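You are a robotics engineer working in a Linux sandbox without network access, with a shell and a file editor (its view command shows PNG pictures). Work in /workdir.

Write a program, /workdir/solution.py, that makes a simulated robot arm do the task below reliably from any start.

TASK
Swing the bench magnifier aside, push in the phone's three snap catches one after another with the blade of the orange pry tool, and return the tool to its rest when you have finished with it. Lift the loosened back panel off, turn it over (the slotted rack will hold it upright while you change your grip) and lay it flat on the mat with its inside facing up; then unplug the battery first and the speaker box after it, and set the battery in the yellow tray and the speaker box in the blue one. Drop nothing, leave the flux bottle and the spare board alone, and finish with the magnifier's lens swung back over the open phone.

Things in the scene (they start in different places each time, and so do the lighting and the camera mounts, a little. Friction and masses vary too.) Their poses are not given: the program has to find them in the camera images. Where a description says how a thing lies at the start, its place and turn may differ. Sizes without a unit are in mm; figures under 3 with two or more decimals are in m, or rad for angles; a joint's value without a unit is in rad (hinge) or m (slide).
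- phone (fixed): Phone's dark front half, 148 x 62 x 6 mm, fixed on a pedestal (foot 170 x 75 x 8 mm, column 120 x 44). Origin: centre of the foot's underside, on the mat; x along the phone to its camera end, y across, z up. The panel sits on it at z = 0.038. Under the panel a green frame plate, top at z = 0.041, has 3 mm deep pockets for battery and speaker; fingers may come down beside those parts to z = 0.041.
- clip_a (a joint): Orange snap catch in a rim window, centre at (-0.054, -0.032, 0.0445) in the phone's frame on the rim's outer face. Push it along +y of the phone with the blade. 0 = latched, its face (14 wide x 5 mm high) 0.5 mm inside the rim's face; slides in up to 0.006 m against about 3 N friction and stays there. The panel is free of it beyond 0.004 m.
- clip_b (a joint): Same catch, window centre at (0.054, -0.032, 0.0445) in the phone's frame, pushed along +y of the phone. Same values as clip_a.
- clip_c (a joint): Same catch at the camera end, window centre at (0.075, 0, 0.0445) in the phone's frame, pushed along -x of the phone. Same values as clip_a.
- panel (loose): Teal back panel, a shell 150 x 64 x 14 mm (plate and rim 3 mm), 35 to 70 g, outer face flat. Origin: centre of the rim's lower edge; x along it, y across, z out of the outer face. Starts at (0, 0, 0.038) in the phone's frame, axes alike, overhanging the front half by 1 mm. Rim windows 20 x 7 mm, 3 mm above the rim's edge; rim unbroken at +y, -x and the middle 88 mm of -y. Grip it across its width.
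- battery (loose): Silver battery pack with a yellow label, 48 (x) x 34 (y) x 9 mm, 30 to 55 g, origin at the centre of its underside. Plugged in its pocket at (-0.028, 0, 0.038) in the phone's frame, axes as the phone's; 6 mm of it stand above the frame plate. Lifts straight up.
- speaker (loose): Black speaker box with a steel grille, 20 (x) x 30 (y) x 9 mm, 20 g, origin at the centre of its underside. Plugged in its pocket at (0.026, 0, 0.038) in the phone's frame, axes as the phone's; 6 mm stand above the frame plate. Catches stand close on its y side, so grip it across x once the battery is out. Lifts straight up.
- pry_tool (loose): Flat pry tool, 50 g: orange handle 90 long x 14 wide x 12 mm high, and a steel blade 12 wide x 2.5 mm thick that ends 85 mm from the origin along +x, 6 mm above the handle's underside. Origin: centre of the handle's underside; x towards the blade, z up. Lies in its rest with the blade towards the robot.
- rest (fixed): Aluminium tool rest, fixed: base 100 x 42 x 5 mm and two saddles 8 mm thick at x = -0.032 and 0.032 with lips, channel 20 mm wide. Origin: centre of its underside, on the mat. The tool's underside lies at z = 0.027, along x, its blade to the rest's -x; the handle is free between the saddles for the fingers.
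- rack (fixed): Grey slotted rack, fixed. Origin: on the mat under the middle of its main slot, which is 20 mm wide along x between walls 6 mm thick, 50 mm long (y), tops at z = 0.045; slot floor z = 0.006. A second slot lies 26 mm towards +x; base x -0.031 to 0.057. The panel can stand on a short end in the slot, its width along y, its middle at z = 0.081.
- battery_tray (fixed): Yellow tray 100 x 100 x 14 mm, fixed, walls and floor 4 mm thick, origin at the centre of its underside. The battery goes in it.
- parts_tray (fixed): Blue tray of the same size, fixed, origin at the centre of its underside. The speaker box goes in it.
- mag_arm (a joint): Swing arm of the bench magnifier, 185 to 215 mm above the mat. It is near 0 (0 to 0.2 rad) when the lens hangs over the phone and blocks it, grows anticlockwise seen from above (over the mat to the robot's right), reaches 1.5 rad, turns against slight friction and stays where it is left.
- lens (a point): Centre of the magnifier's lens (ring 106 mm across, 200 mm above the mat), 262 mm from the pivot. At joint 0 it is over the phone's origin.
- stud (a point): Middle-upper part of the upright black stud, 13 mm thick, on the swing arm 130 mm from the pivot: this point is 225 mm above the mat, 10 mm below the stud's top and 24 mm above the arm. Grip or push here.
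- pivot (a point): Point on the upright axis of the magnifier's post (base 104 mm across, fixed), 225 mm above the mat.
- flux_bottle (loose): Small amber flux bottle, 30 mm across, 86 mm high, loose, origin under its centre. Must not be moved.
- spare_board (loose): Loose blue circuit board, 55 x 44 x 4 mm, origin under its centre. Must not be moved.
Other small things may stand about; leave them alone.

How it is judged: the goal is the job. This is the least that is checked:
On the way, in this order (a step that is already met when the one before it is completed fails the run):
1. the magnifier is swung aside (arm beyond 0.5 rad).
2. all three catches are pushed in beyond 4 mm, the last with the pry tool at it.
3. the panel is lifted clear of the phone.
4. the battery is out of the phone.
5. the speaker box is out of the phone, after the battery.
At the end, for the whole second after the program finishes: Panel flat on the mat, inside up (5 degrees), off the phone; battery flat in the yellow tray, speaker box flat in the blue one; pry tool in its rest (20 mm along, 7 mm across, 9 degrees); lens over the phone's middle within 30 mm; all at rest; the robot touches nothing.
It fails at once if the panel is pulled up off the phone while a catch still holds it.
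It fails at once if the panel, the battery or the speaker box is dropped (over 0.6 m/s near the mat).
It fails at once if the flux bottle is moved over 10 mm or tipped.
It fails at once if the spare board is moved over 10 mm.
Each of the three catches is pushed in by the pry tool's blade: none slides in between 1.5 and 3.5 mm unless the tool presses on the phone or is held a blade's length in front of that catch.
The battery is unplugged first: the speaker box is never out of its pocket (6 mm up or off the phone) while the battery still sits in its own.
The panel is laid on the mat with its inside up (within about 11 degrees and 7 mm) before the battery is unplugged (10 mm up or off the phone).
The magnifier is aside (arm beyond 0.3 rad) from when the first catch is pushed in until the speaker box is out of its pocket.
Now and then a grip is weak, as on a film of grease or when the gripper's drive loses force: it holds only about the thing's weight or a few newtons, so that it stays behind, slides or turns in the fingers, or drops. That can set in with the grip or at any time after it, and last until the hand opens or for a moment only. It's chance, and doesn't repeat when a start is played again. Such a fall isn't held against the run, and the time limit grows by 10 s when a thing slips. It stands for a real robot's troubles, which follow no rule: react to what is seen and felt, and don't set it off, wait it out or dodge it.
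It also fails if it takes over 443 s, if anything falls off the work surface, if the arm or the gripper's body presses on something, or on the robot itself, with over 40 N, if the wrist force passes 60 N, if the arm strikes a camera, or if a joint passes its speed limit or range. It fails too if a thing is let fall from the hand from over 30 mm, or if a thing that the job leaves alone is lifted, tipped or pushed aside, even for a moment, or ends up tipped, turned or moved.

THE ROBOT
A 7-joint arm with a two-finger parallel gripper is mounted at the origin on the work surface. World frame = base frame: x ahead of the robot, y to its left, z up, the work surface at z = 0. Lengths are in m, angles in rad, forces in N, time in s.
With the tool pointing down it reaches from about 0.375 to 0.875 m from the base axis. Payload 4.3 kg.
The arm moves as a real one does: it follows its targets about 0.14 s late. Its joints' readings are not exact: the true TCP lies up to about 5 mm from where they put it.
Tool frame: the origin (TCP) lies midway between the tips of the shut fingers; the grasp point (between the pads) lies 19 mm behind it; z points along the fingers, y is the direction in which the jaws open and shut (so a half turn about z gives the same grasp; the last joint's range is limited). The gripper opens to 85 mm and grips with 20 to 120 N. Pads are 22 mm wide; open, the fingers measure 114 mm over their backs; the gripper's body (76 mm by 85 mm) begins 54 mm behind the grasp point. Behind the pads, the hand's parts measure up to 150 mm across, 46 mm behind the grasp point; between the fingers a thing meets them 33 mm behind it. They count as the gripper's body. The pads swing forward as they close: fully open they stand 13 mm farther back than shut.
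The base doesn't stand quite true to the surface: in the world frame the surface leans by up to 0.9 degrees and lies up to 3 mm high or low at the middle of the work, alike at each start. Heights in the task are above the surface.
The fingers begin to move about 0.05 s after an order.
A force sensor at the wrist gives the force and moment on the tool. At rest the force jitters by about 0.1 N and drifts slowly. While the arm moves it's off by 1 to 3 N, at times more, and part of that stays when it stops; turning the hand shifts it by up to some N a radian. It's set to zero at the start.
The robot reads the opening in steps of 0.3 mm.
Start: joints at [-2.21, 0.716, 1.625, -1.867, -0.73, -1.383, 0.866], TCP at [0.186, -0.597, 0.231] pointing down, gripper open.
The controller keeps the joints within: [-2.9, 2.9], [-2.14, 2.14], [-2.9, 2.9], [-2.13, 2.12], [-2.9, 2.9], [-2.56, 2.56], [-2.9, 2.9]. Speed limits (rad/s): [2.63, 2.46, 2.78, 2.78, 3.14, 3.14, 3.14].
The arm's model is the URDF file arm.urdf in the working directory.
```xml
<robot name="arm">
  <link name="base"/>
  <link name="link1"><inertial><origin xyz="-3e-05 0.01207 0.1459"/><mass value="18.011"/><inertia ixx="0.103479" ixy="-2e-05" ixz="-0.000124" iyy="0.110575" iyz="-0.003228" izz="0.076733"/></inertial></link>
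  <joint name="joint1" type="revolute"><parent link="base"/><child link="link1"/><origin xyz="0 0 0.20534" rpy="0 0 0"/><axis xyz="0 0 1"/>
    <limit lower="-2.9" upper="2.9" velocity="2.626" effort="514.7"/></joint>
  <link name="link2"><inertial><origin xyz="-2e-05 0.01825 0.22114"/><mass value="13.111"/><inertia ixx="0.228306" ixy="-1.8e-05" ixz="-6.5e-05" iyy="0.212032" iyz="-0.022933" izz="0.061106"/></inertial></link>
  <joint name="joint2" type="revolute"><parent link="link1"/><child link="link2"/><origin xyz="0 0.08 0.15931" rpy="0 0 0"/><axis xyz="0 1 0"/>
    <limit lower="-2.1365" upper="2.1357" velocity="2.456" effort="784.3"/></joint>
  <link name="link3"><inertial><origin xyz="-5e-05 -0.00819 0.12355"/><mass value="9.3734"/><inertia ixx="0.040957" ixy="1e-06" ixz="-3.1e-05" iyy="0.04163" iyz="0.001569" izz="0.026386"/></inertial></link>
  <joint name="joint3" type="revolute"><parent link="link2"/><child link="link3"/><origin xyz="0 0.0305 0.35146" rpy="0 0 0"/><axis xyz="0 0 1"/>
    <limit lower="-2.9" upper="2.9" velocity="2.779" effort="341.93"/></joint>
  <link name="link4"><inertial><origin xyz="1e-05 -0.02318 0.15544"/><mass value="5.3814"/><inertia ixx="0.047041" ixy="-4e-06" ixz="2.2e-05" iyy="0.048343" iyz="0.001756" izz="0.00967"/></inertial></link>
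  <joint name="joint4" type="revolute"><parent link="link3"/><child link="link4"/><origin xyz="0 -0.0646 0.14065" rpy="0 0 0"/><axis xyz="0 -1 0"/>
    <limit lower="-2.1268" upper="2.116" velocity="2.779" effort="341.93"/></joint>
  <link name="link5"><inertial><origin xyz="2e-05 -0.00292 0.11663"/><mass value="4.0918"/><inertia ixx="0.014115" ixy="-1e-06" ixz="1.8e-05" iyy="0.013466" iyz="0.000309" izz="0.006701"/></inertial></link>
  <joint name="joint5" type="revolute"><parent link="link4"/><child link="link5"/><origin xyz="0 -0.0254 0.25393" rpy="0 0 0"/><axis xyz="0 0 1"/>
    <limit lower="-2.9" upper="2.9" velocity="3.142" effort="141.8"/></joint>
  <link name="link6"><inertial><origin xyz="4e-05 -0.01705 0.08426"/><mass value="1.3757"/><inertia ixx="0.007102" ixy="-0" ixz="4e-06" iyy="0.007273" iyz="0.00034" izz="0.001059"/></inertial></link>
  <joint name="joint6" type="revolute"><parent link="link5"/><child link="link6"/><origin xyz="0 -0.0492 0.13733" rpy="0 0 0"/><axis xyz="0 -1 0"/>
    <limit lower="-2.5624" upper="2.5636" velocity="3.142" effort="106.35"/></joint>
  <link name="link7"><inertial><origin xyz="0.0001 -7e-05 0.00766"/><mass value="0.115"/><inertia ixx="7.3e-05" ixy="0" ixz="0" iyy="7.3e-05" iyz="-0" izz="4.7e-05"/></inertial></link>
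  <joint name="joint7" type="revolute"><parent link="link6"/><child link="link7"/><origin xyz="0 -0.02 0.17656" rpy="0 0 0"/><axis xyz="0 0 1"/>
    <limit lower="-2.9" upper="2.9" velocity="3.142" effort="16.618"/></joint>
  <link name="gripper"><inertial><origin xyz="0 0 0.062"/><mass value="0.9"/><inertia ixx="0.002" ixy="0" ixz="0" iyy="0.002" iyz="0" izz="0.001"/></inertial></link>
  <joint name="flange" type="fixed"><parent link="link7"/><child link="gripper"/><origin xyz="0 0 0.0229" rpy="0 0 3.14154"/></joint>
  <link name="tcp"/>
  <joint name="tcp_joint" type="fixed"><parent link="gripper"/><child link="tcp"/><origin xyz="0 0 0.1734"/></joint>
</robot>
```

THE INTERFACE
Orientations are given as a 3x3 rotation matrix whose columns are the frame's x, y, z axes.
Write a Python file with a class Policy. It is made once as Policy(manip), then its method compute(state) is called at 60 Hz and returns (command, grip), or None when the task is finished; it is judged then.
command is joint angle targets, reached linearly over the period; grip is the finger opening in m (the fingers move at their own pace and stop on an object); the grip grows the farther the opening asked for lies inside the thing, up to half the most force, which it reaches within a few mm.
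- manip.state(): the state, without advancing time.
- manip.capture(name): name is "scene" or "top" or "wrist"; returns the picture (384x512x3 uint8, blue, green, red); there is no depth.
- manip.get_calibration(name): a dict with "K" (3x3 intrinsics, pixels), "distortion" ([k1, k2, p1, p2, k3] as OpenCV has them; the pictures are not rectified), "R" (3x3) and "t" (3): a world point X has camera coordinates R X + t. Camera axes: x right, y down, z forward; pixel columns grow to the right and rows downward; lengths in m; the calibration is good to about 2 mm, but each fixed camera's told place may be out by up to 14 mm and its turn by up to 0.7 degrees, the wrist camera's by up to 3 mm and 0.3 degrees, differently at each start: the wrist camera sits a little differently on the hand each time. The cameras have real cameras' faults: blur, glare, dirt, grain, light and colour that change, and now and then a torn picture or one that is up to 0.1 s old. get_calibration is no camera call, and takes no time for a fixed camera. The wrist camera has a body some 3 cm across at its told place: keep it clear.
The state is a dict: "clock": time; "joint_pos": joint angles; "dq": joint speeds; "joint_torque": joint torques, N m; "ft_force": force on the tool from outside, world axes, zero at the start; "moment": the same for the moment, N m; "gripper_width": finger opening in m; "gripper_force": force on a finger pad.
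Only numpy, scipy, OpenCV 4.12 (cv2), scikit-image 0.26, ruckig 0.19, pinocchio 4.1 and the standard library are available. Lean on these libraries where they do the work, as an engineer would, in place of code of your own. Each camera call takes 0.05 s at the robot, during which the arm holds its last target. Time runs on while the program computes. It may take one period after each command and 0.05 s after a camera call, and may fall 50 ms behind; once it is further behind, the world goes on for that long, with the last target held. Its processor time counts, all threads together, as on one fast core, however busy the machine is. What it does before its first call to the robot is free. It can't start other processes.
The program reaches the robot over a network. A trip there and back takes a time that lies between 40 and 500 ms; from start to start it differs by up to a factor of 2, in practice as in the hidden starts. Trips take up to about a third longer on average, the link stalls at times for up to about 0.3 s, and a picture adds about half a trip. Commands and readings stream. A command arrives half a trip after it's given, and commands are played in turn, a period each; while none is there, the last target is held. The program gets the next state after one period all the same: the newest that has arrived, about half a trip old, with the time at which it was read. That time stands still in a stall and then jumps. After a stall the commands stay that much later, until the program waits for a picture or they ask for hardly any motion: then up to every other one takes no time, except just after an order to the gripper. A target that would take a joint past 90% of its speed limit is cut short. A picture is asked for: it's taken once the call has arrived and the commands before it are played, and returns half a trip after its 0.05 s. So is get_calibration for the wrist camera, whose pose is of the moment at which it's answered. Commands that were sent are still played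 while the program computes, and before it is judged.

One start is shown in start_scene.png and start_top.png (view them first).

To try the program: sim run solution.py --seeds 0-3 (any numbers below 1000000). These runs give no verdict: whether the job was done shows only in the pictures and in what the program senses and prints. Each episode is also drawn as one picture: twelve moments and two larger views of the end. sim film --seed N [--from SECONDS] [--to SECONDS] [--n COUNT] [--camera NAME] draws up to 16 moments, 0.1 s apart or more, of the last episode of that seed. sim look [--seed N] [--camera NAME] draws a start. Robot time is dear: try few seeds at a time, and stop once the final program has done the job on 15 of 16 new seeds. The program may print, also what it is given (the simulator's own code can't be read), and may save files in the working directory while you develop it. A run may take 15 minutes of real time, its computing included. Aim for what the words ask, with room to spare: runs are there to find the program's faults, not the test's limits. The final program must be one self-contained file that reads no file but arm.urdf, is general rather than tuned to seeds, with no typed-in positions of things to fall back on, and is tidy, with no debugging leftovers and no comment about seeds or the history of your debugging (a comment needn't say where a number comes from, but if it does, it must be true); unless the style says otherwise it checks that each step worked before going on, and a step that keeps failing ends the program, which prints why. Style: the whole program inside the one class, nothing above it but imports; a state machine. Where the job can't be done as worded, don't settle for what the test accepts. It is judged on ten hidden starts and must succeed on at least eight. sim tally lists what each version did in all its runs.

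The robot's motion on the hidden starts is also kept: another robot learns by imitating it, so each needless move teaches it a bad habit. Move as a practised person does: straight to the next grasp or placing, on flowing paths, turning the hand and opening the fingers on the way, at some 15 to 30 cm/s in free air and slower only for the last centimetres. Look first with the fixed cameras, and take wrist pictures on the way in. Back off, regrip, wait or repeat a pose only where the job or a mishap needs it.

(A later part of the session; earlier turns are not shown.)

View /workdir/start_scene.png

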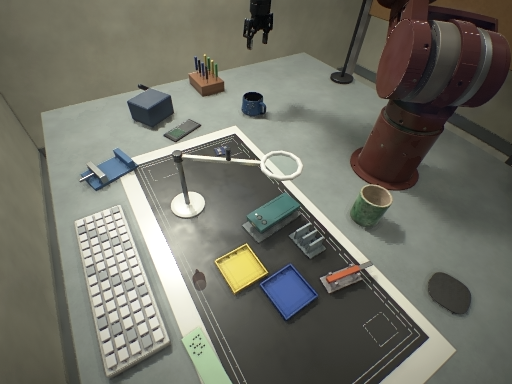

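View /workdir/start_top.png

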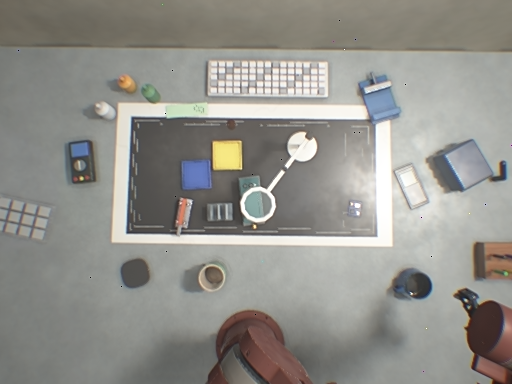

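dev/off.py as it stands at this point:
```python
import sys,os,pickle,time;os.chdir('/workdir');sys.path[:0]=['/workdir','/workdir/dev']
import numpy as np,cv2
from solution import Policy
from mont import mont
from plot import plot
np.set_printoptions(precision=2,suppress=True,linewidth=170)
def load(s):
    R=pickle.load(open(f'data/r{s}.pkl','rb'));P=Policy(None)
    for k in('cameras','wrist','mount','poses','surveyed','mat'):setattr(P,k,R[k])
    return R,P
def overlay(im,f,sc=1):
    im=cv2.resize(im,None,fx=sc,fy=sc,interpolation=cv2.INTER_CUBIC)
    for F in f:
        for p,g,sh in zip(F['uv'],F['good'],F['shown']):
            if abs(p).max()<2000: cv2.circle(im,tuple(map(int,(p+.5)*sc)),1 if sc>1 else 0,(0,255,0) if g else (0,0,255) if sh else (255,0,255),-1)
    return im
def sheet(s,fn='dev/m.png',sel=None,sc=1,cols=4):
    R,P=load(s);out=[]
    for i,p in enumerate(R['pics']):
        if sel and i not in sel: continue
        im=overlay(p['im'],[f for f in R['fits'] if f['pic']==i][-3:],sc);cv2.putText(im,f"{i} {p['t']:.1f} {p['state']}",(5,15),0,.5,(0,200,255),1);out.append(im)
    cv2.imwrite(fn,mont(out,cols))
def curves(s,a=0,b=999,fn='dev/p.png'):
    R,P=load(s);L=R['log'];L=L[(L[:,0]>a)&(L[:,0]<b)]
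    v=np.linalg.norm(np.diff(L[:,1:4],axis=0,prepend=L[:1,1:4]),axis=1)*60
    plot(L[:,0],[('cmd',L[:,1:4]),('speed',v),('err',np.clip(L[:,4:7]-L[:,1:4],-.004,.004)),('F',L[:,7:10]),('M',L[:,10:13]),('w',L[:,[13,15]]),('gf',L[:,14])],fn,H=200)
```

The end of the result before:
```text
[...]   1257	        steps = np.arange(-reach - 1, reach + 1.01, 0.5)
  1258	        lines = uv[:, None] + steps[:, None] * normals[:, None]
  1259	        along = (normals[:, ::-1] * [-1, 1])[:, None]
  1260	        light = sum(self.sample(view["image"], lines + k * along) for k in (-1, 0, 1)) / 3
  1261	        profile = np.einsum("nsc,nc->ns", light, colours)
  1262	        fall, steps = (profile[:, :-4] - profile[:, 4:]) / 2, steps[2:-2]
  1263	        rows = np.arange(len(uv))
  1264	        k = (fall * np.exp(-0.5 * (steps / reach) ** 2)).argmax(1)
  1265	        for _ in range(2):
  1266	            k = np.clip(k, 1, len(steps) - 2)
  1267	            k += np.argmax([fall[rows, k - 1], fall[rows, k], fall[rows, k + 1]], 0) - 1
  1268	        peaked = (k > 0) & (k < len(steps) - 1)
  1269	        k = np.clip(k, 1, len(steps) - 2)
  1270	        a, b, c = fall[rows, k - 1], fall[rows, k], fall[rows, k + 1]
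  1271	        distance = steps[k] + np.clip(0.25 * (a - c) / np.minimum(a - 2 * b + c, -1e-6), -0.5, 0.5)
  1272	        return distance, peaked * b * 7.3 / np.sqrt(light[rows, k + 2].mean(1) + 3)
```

```bash
cd /workdir/dev && python -c "
from off import *
R,P=load(3)
print([(round(t,1),n) for t,n in R['marks']])
sheet(3,sel=list(range(0,24)),cols=4)
curves(3,20,30)
"
```

View /workdir/dev/p.png

View /workdir/dev/m.png

```text
[(0, 'survey'), (0.0, 'swing_aside'), (10.2, 'take_tool'), (16.3, 'sight_phone'), (19.1, 'push_catch'), (23.3, 'push_catch'), (27.7, 'return_tool'), (32.9, 'search'), (36.8, 'take_tool'), (38.6, 'sight_phone'), (41.5, 'push_catch'), (45.5, 'push_catch'), (50.1, 'return_tool'), (55.0, 'sight_rack'), (57.4, 'take_panel'), (59.6, 'rack_panel'), (65.6, 'regrip_panel'), (68.0, 'lay_panel'), (78.8, 'take_part'), (86.9, 'tray_part'), (95.8, 'search'), (100.2, 'take_part'), (102.8, 'tray_part'), (111.2, 'search'), (115.5, 'take_part'), (124.6, 'recover'), (124.6, 'search'), (128.8, 'take_part'), (137.8, 'recover'), (137.8, 'search'), (142.2, 'take_part'), (151.4, 'recover'), (151.4, 'search'), (155.6, 'take_part'), (164.6, 'recover'), (164.6, 'search'), (168.8, 'take_part'), (177.8, 'recover')]
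```

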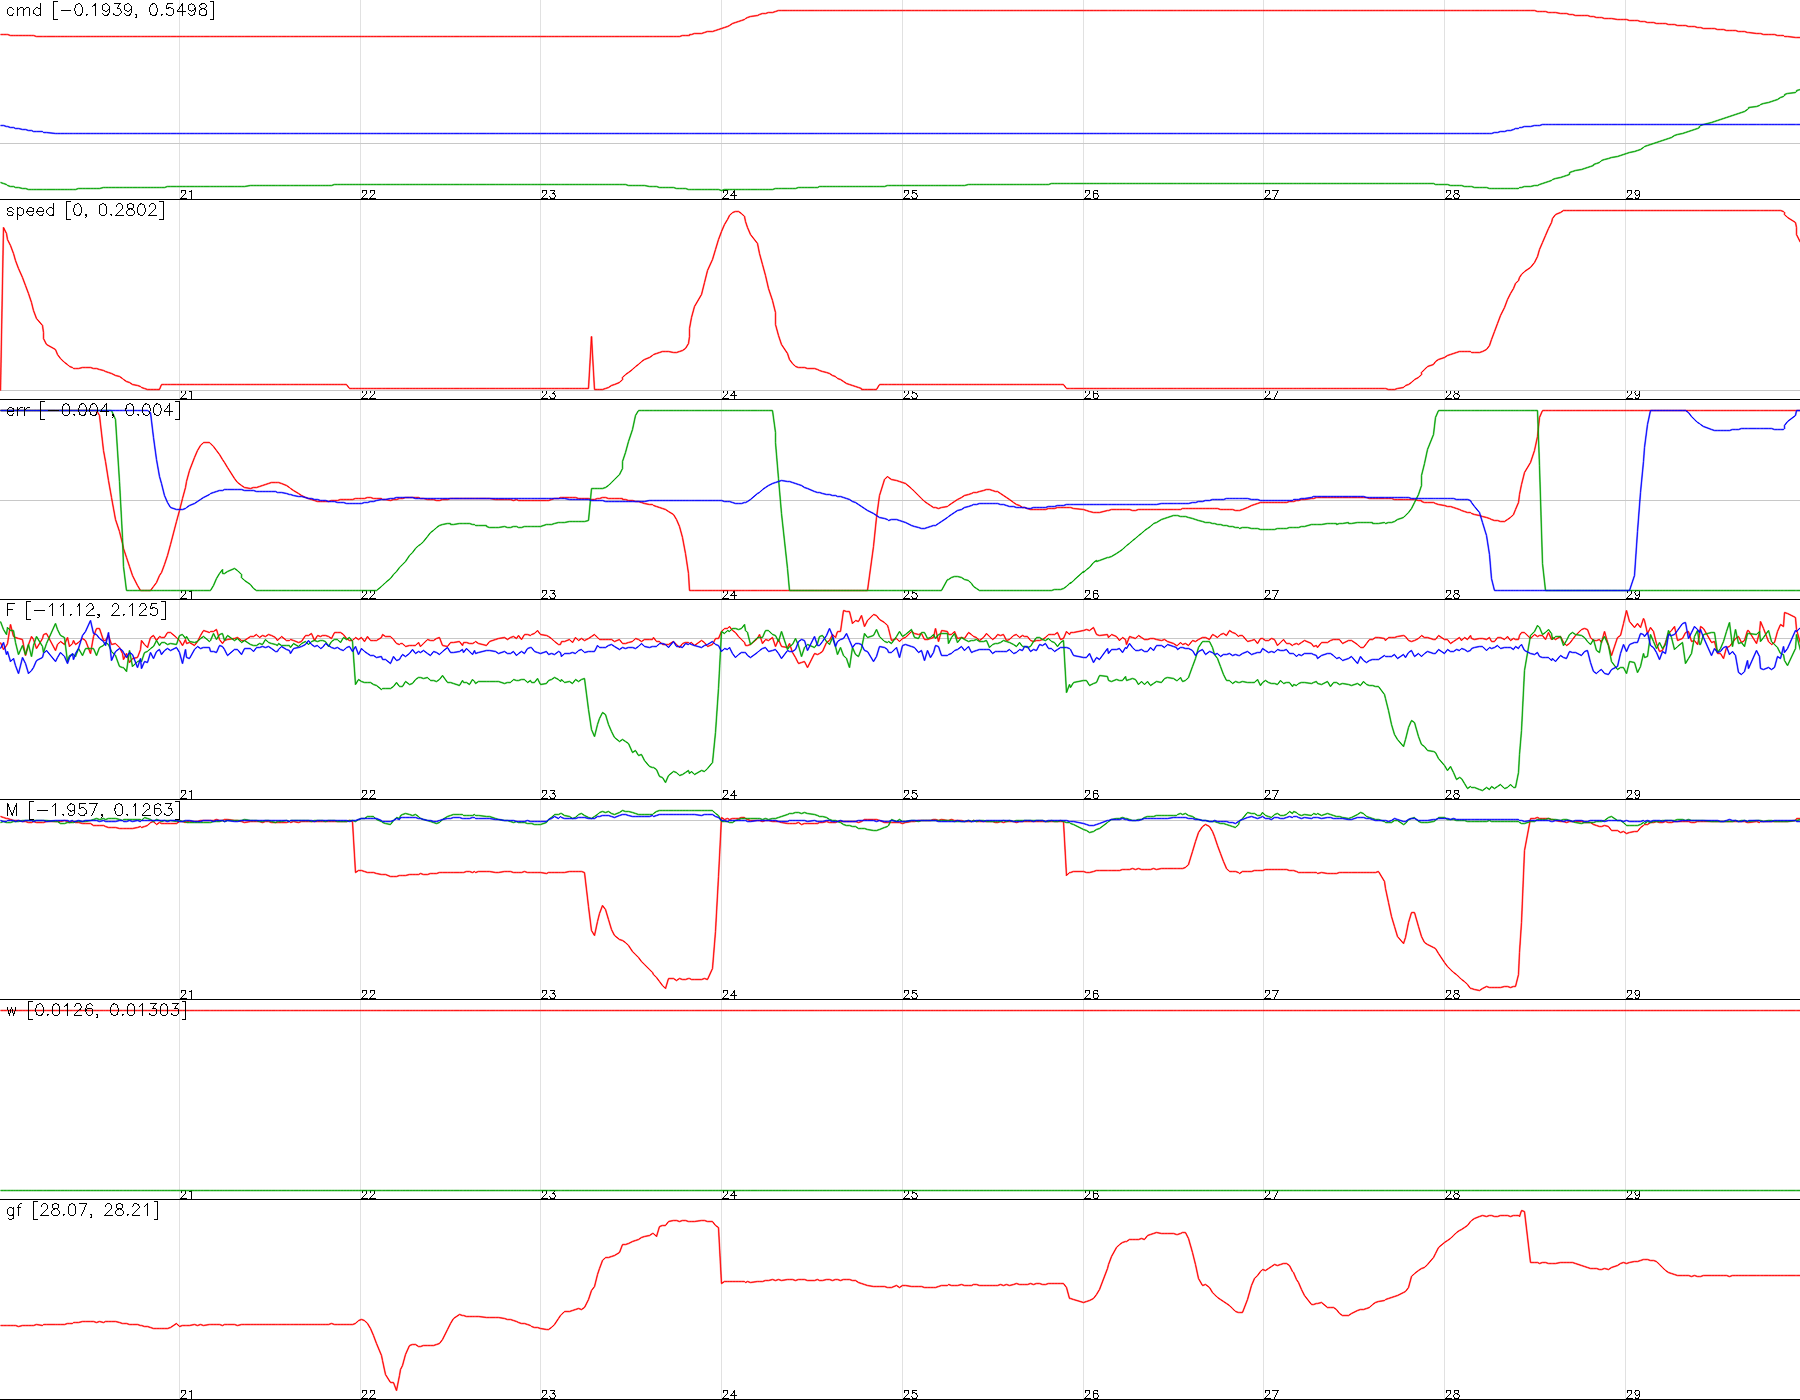

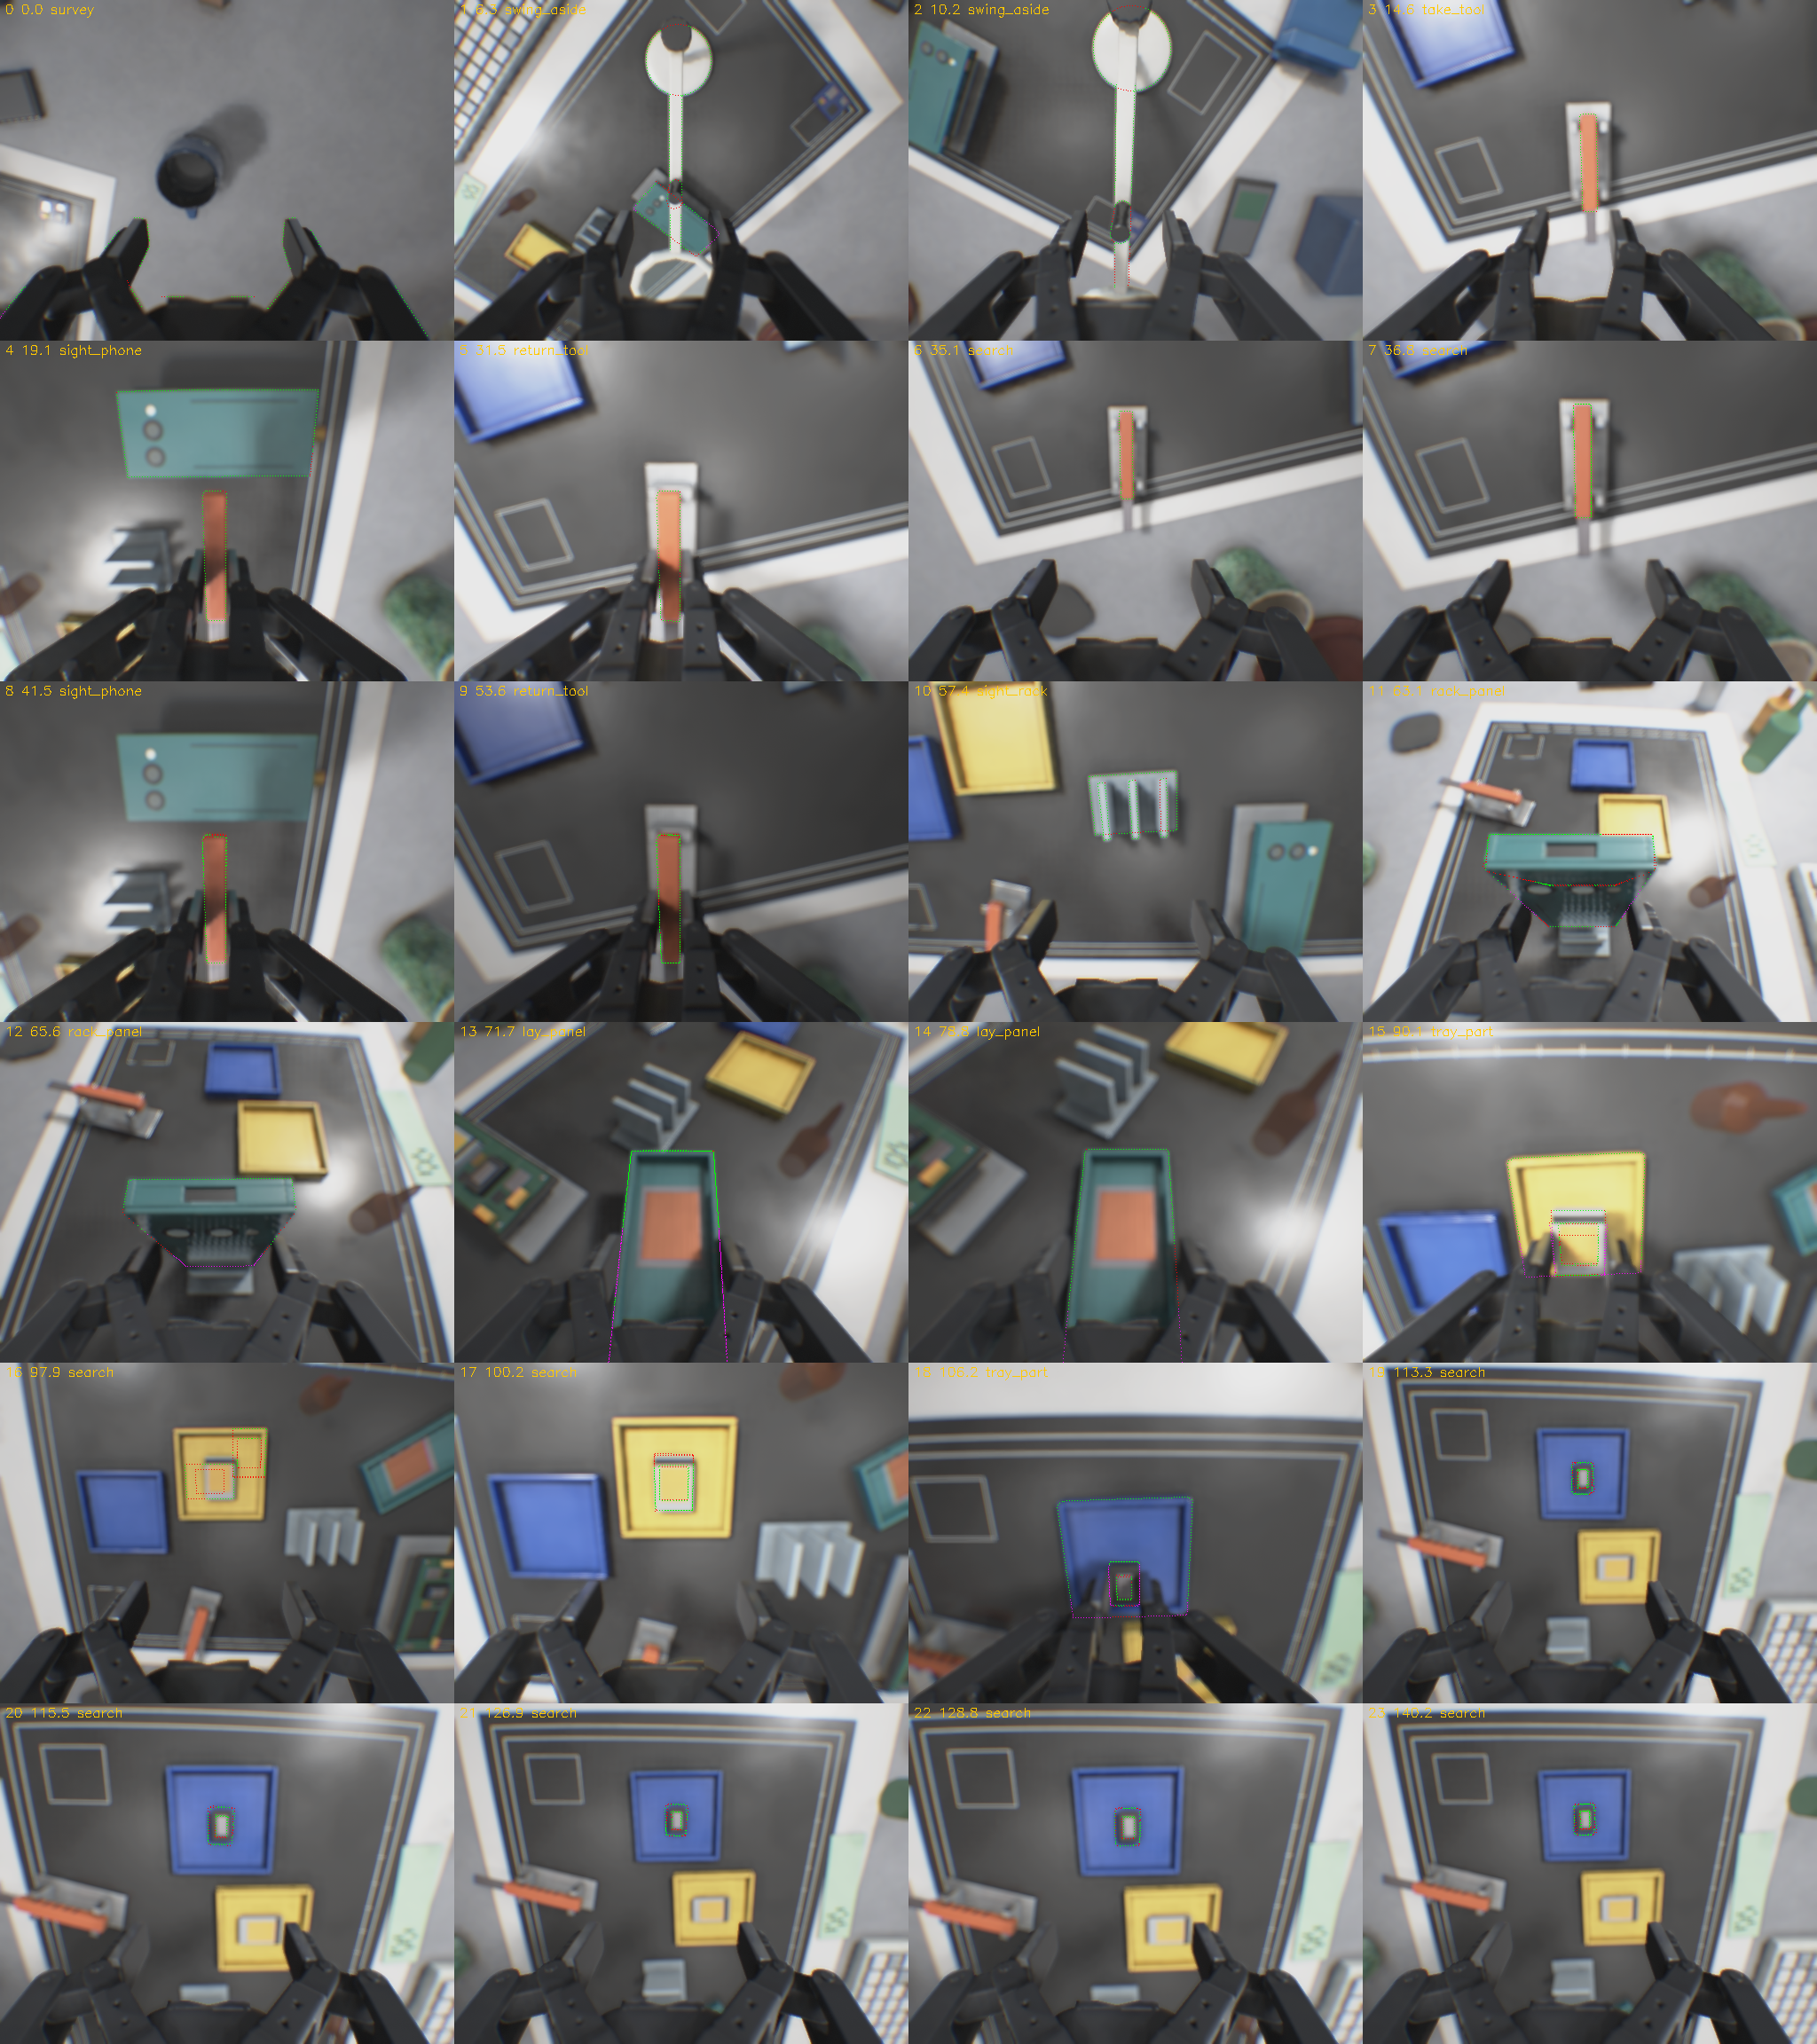

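```bash
cd /workdir/dev && cat > z.py <<'E'
from off import *
R,P=load(3)
def ortho(p,T,z,half=0.035,px=0.00015):
    v=P.make_view(p['im'],p['hand'],p['opening'])
    g=np.arange(-half,half,px)
    X,Y=np.meshgrid(g,-g)
    uv=P.project(v,P.apply(T,np.stack([X,Y,0*X+z],-1)))
    im=cv2.remap(p['im'],np.float32(uv),None,cv2.INTER_CUBIC)
    for k in range(-30,31,5):
        c=int((k/1000+half)/px)
        for l in range(-30,31,5):
            cv2.circle(im,(c,int((l/1000+half)/px)),1,(0,0,255) if k and l else (0,255,0),-1)
    return im
pc=R['pics']
out=[]
for i,n in((16,'battery'),(17,'battery'),(19,'speaker'),(20,'speaker')):
    T=pc[16 if n=='battery' else 19]['poses'][n];print(T[:3,3]);out.append(ortho(pc[i],T,0.009))
for i in(15,18):
    p=pc[i];out.append(ortho(p,p['hand']@p['in_hand'],0.009))
for n in('battery','speaker'):
    out.append(ortho(pc[14],pc[14]['poses'][n],0.009))
cv2.imwrite('dev/m.png',mont(out,4))
E
python z.py
```

View /workdir/dev/m.png

```text
[0.64 0.22 0.  ]
[0.64 0.22 0.  ]
[0.59 0.33 0.  ]
[0.59 0.33 0.  ]
```

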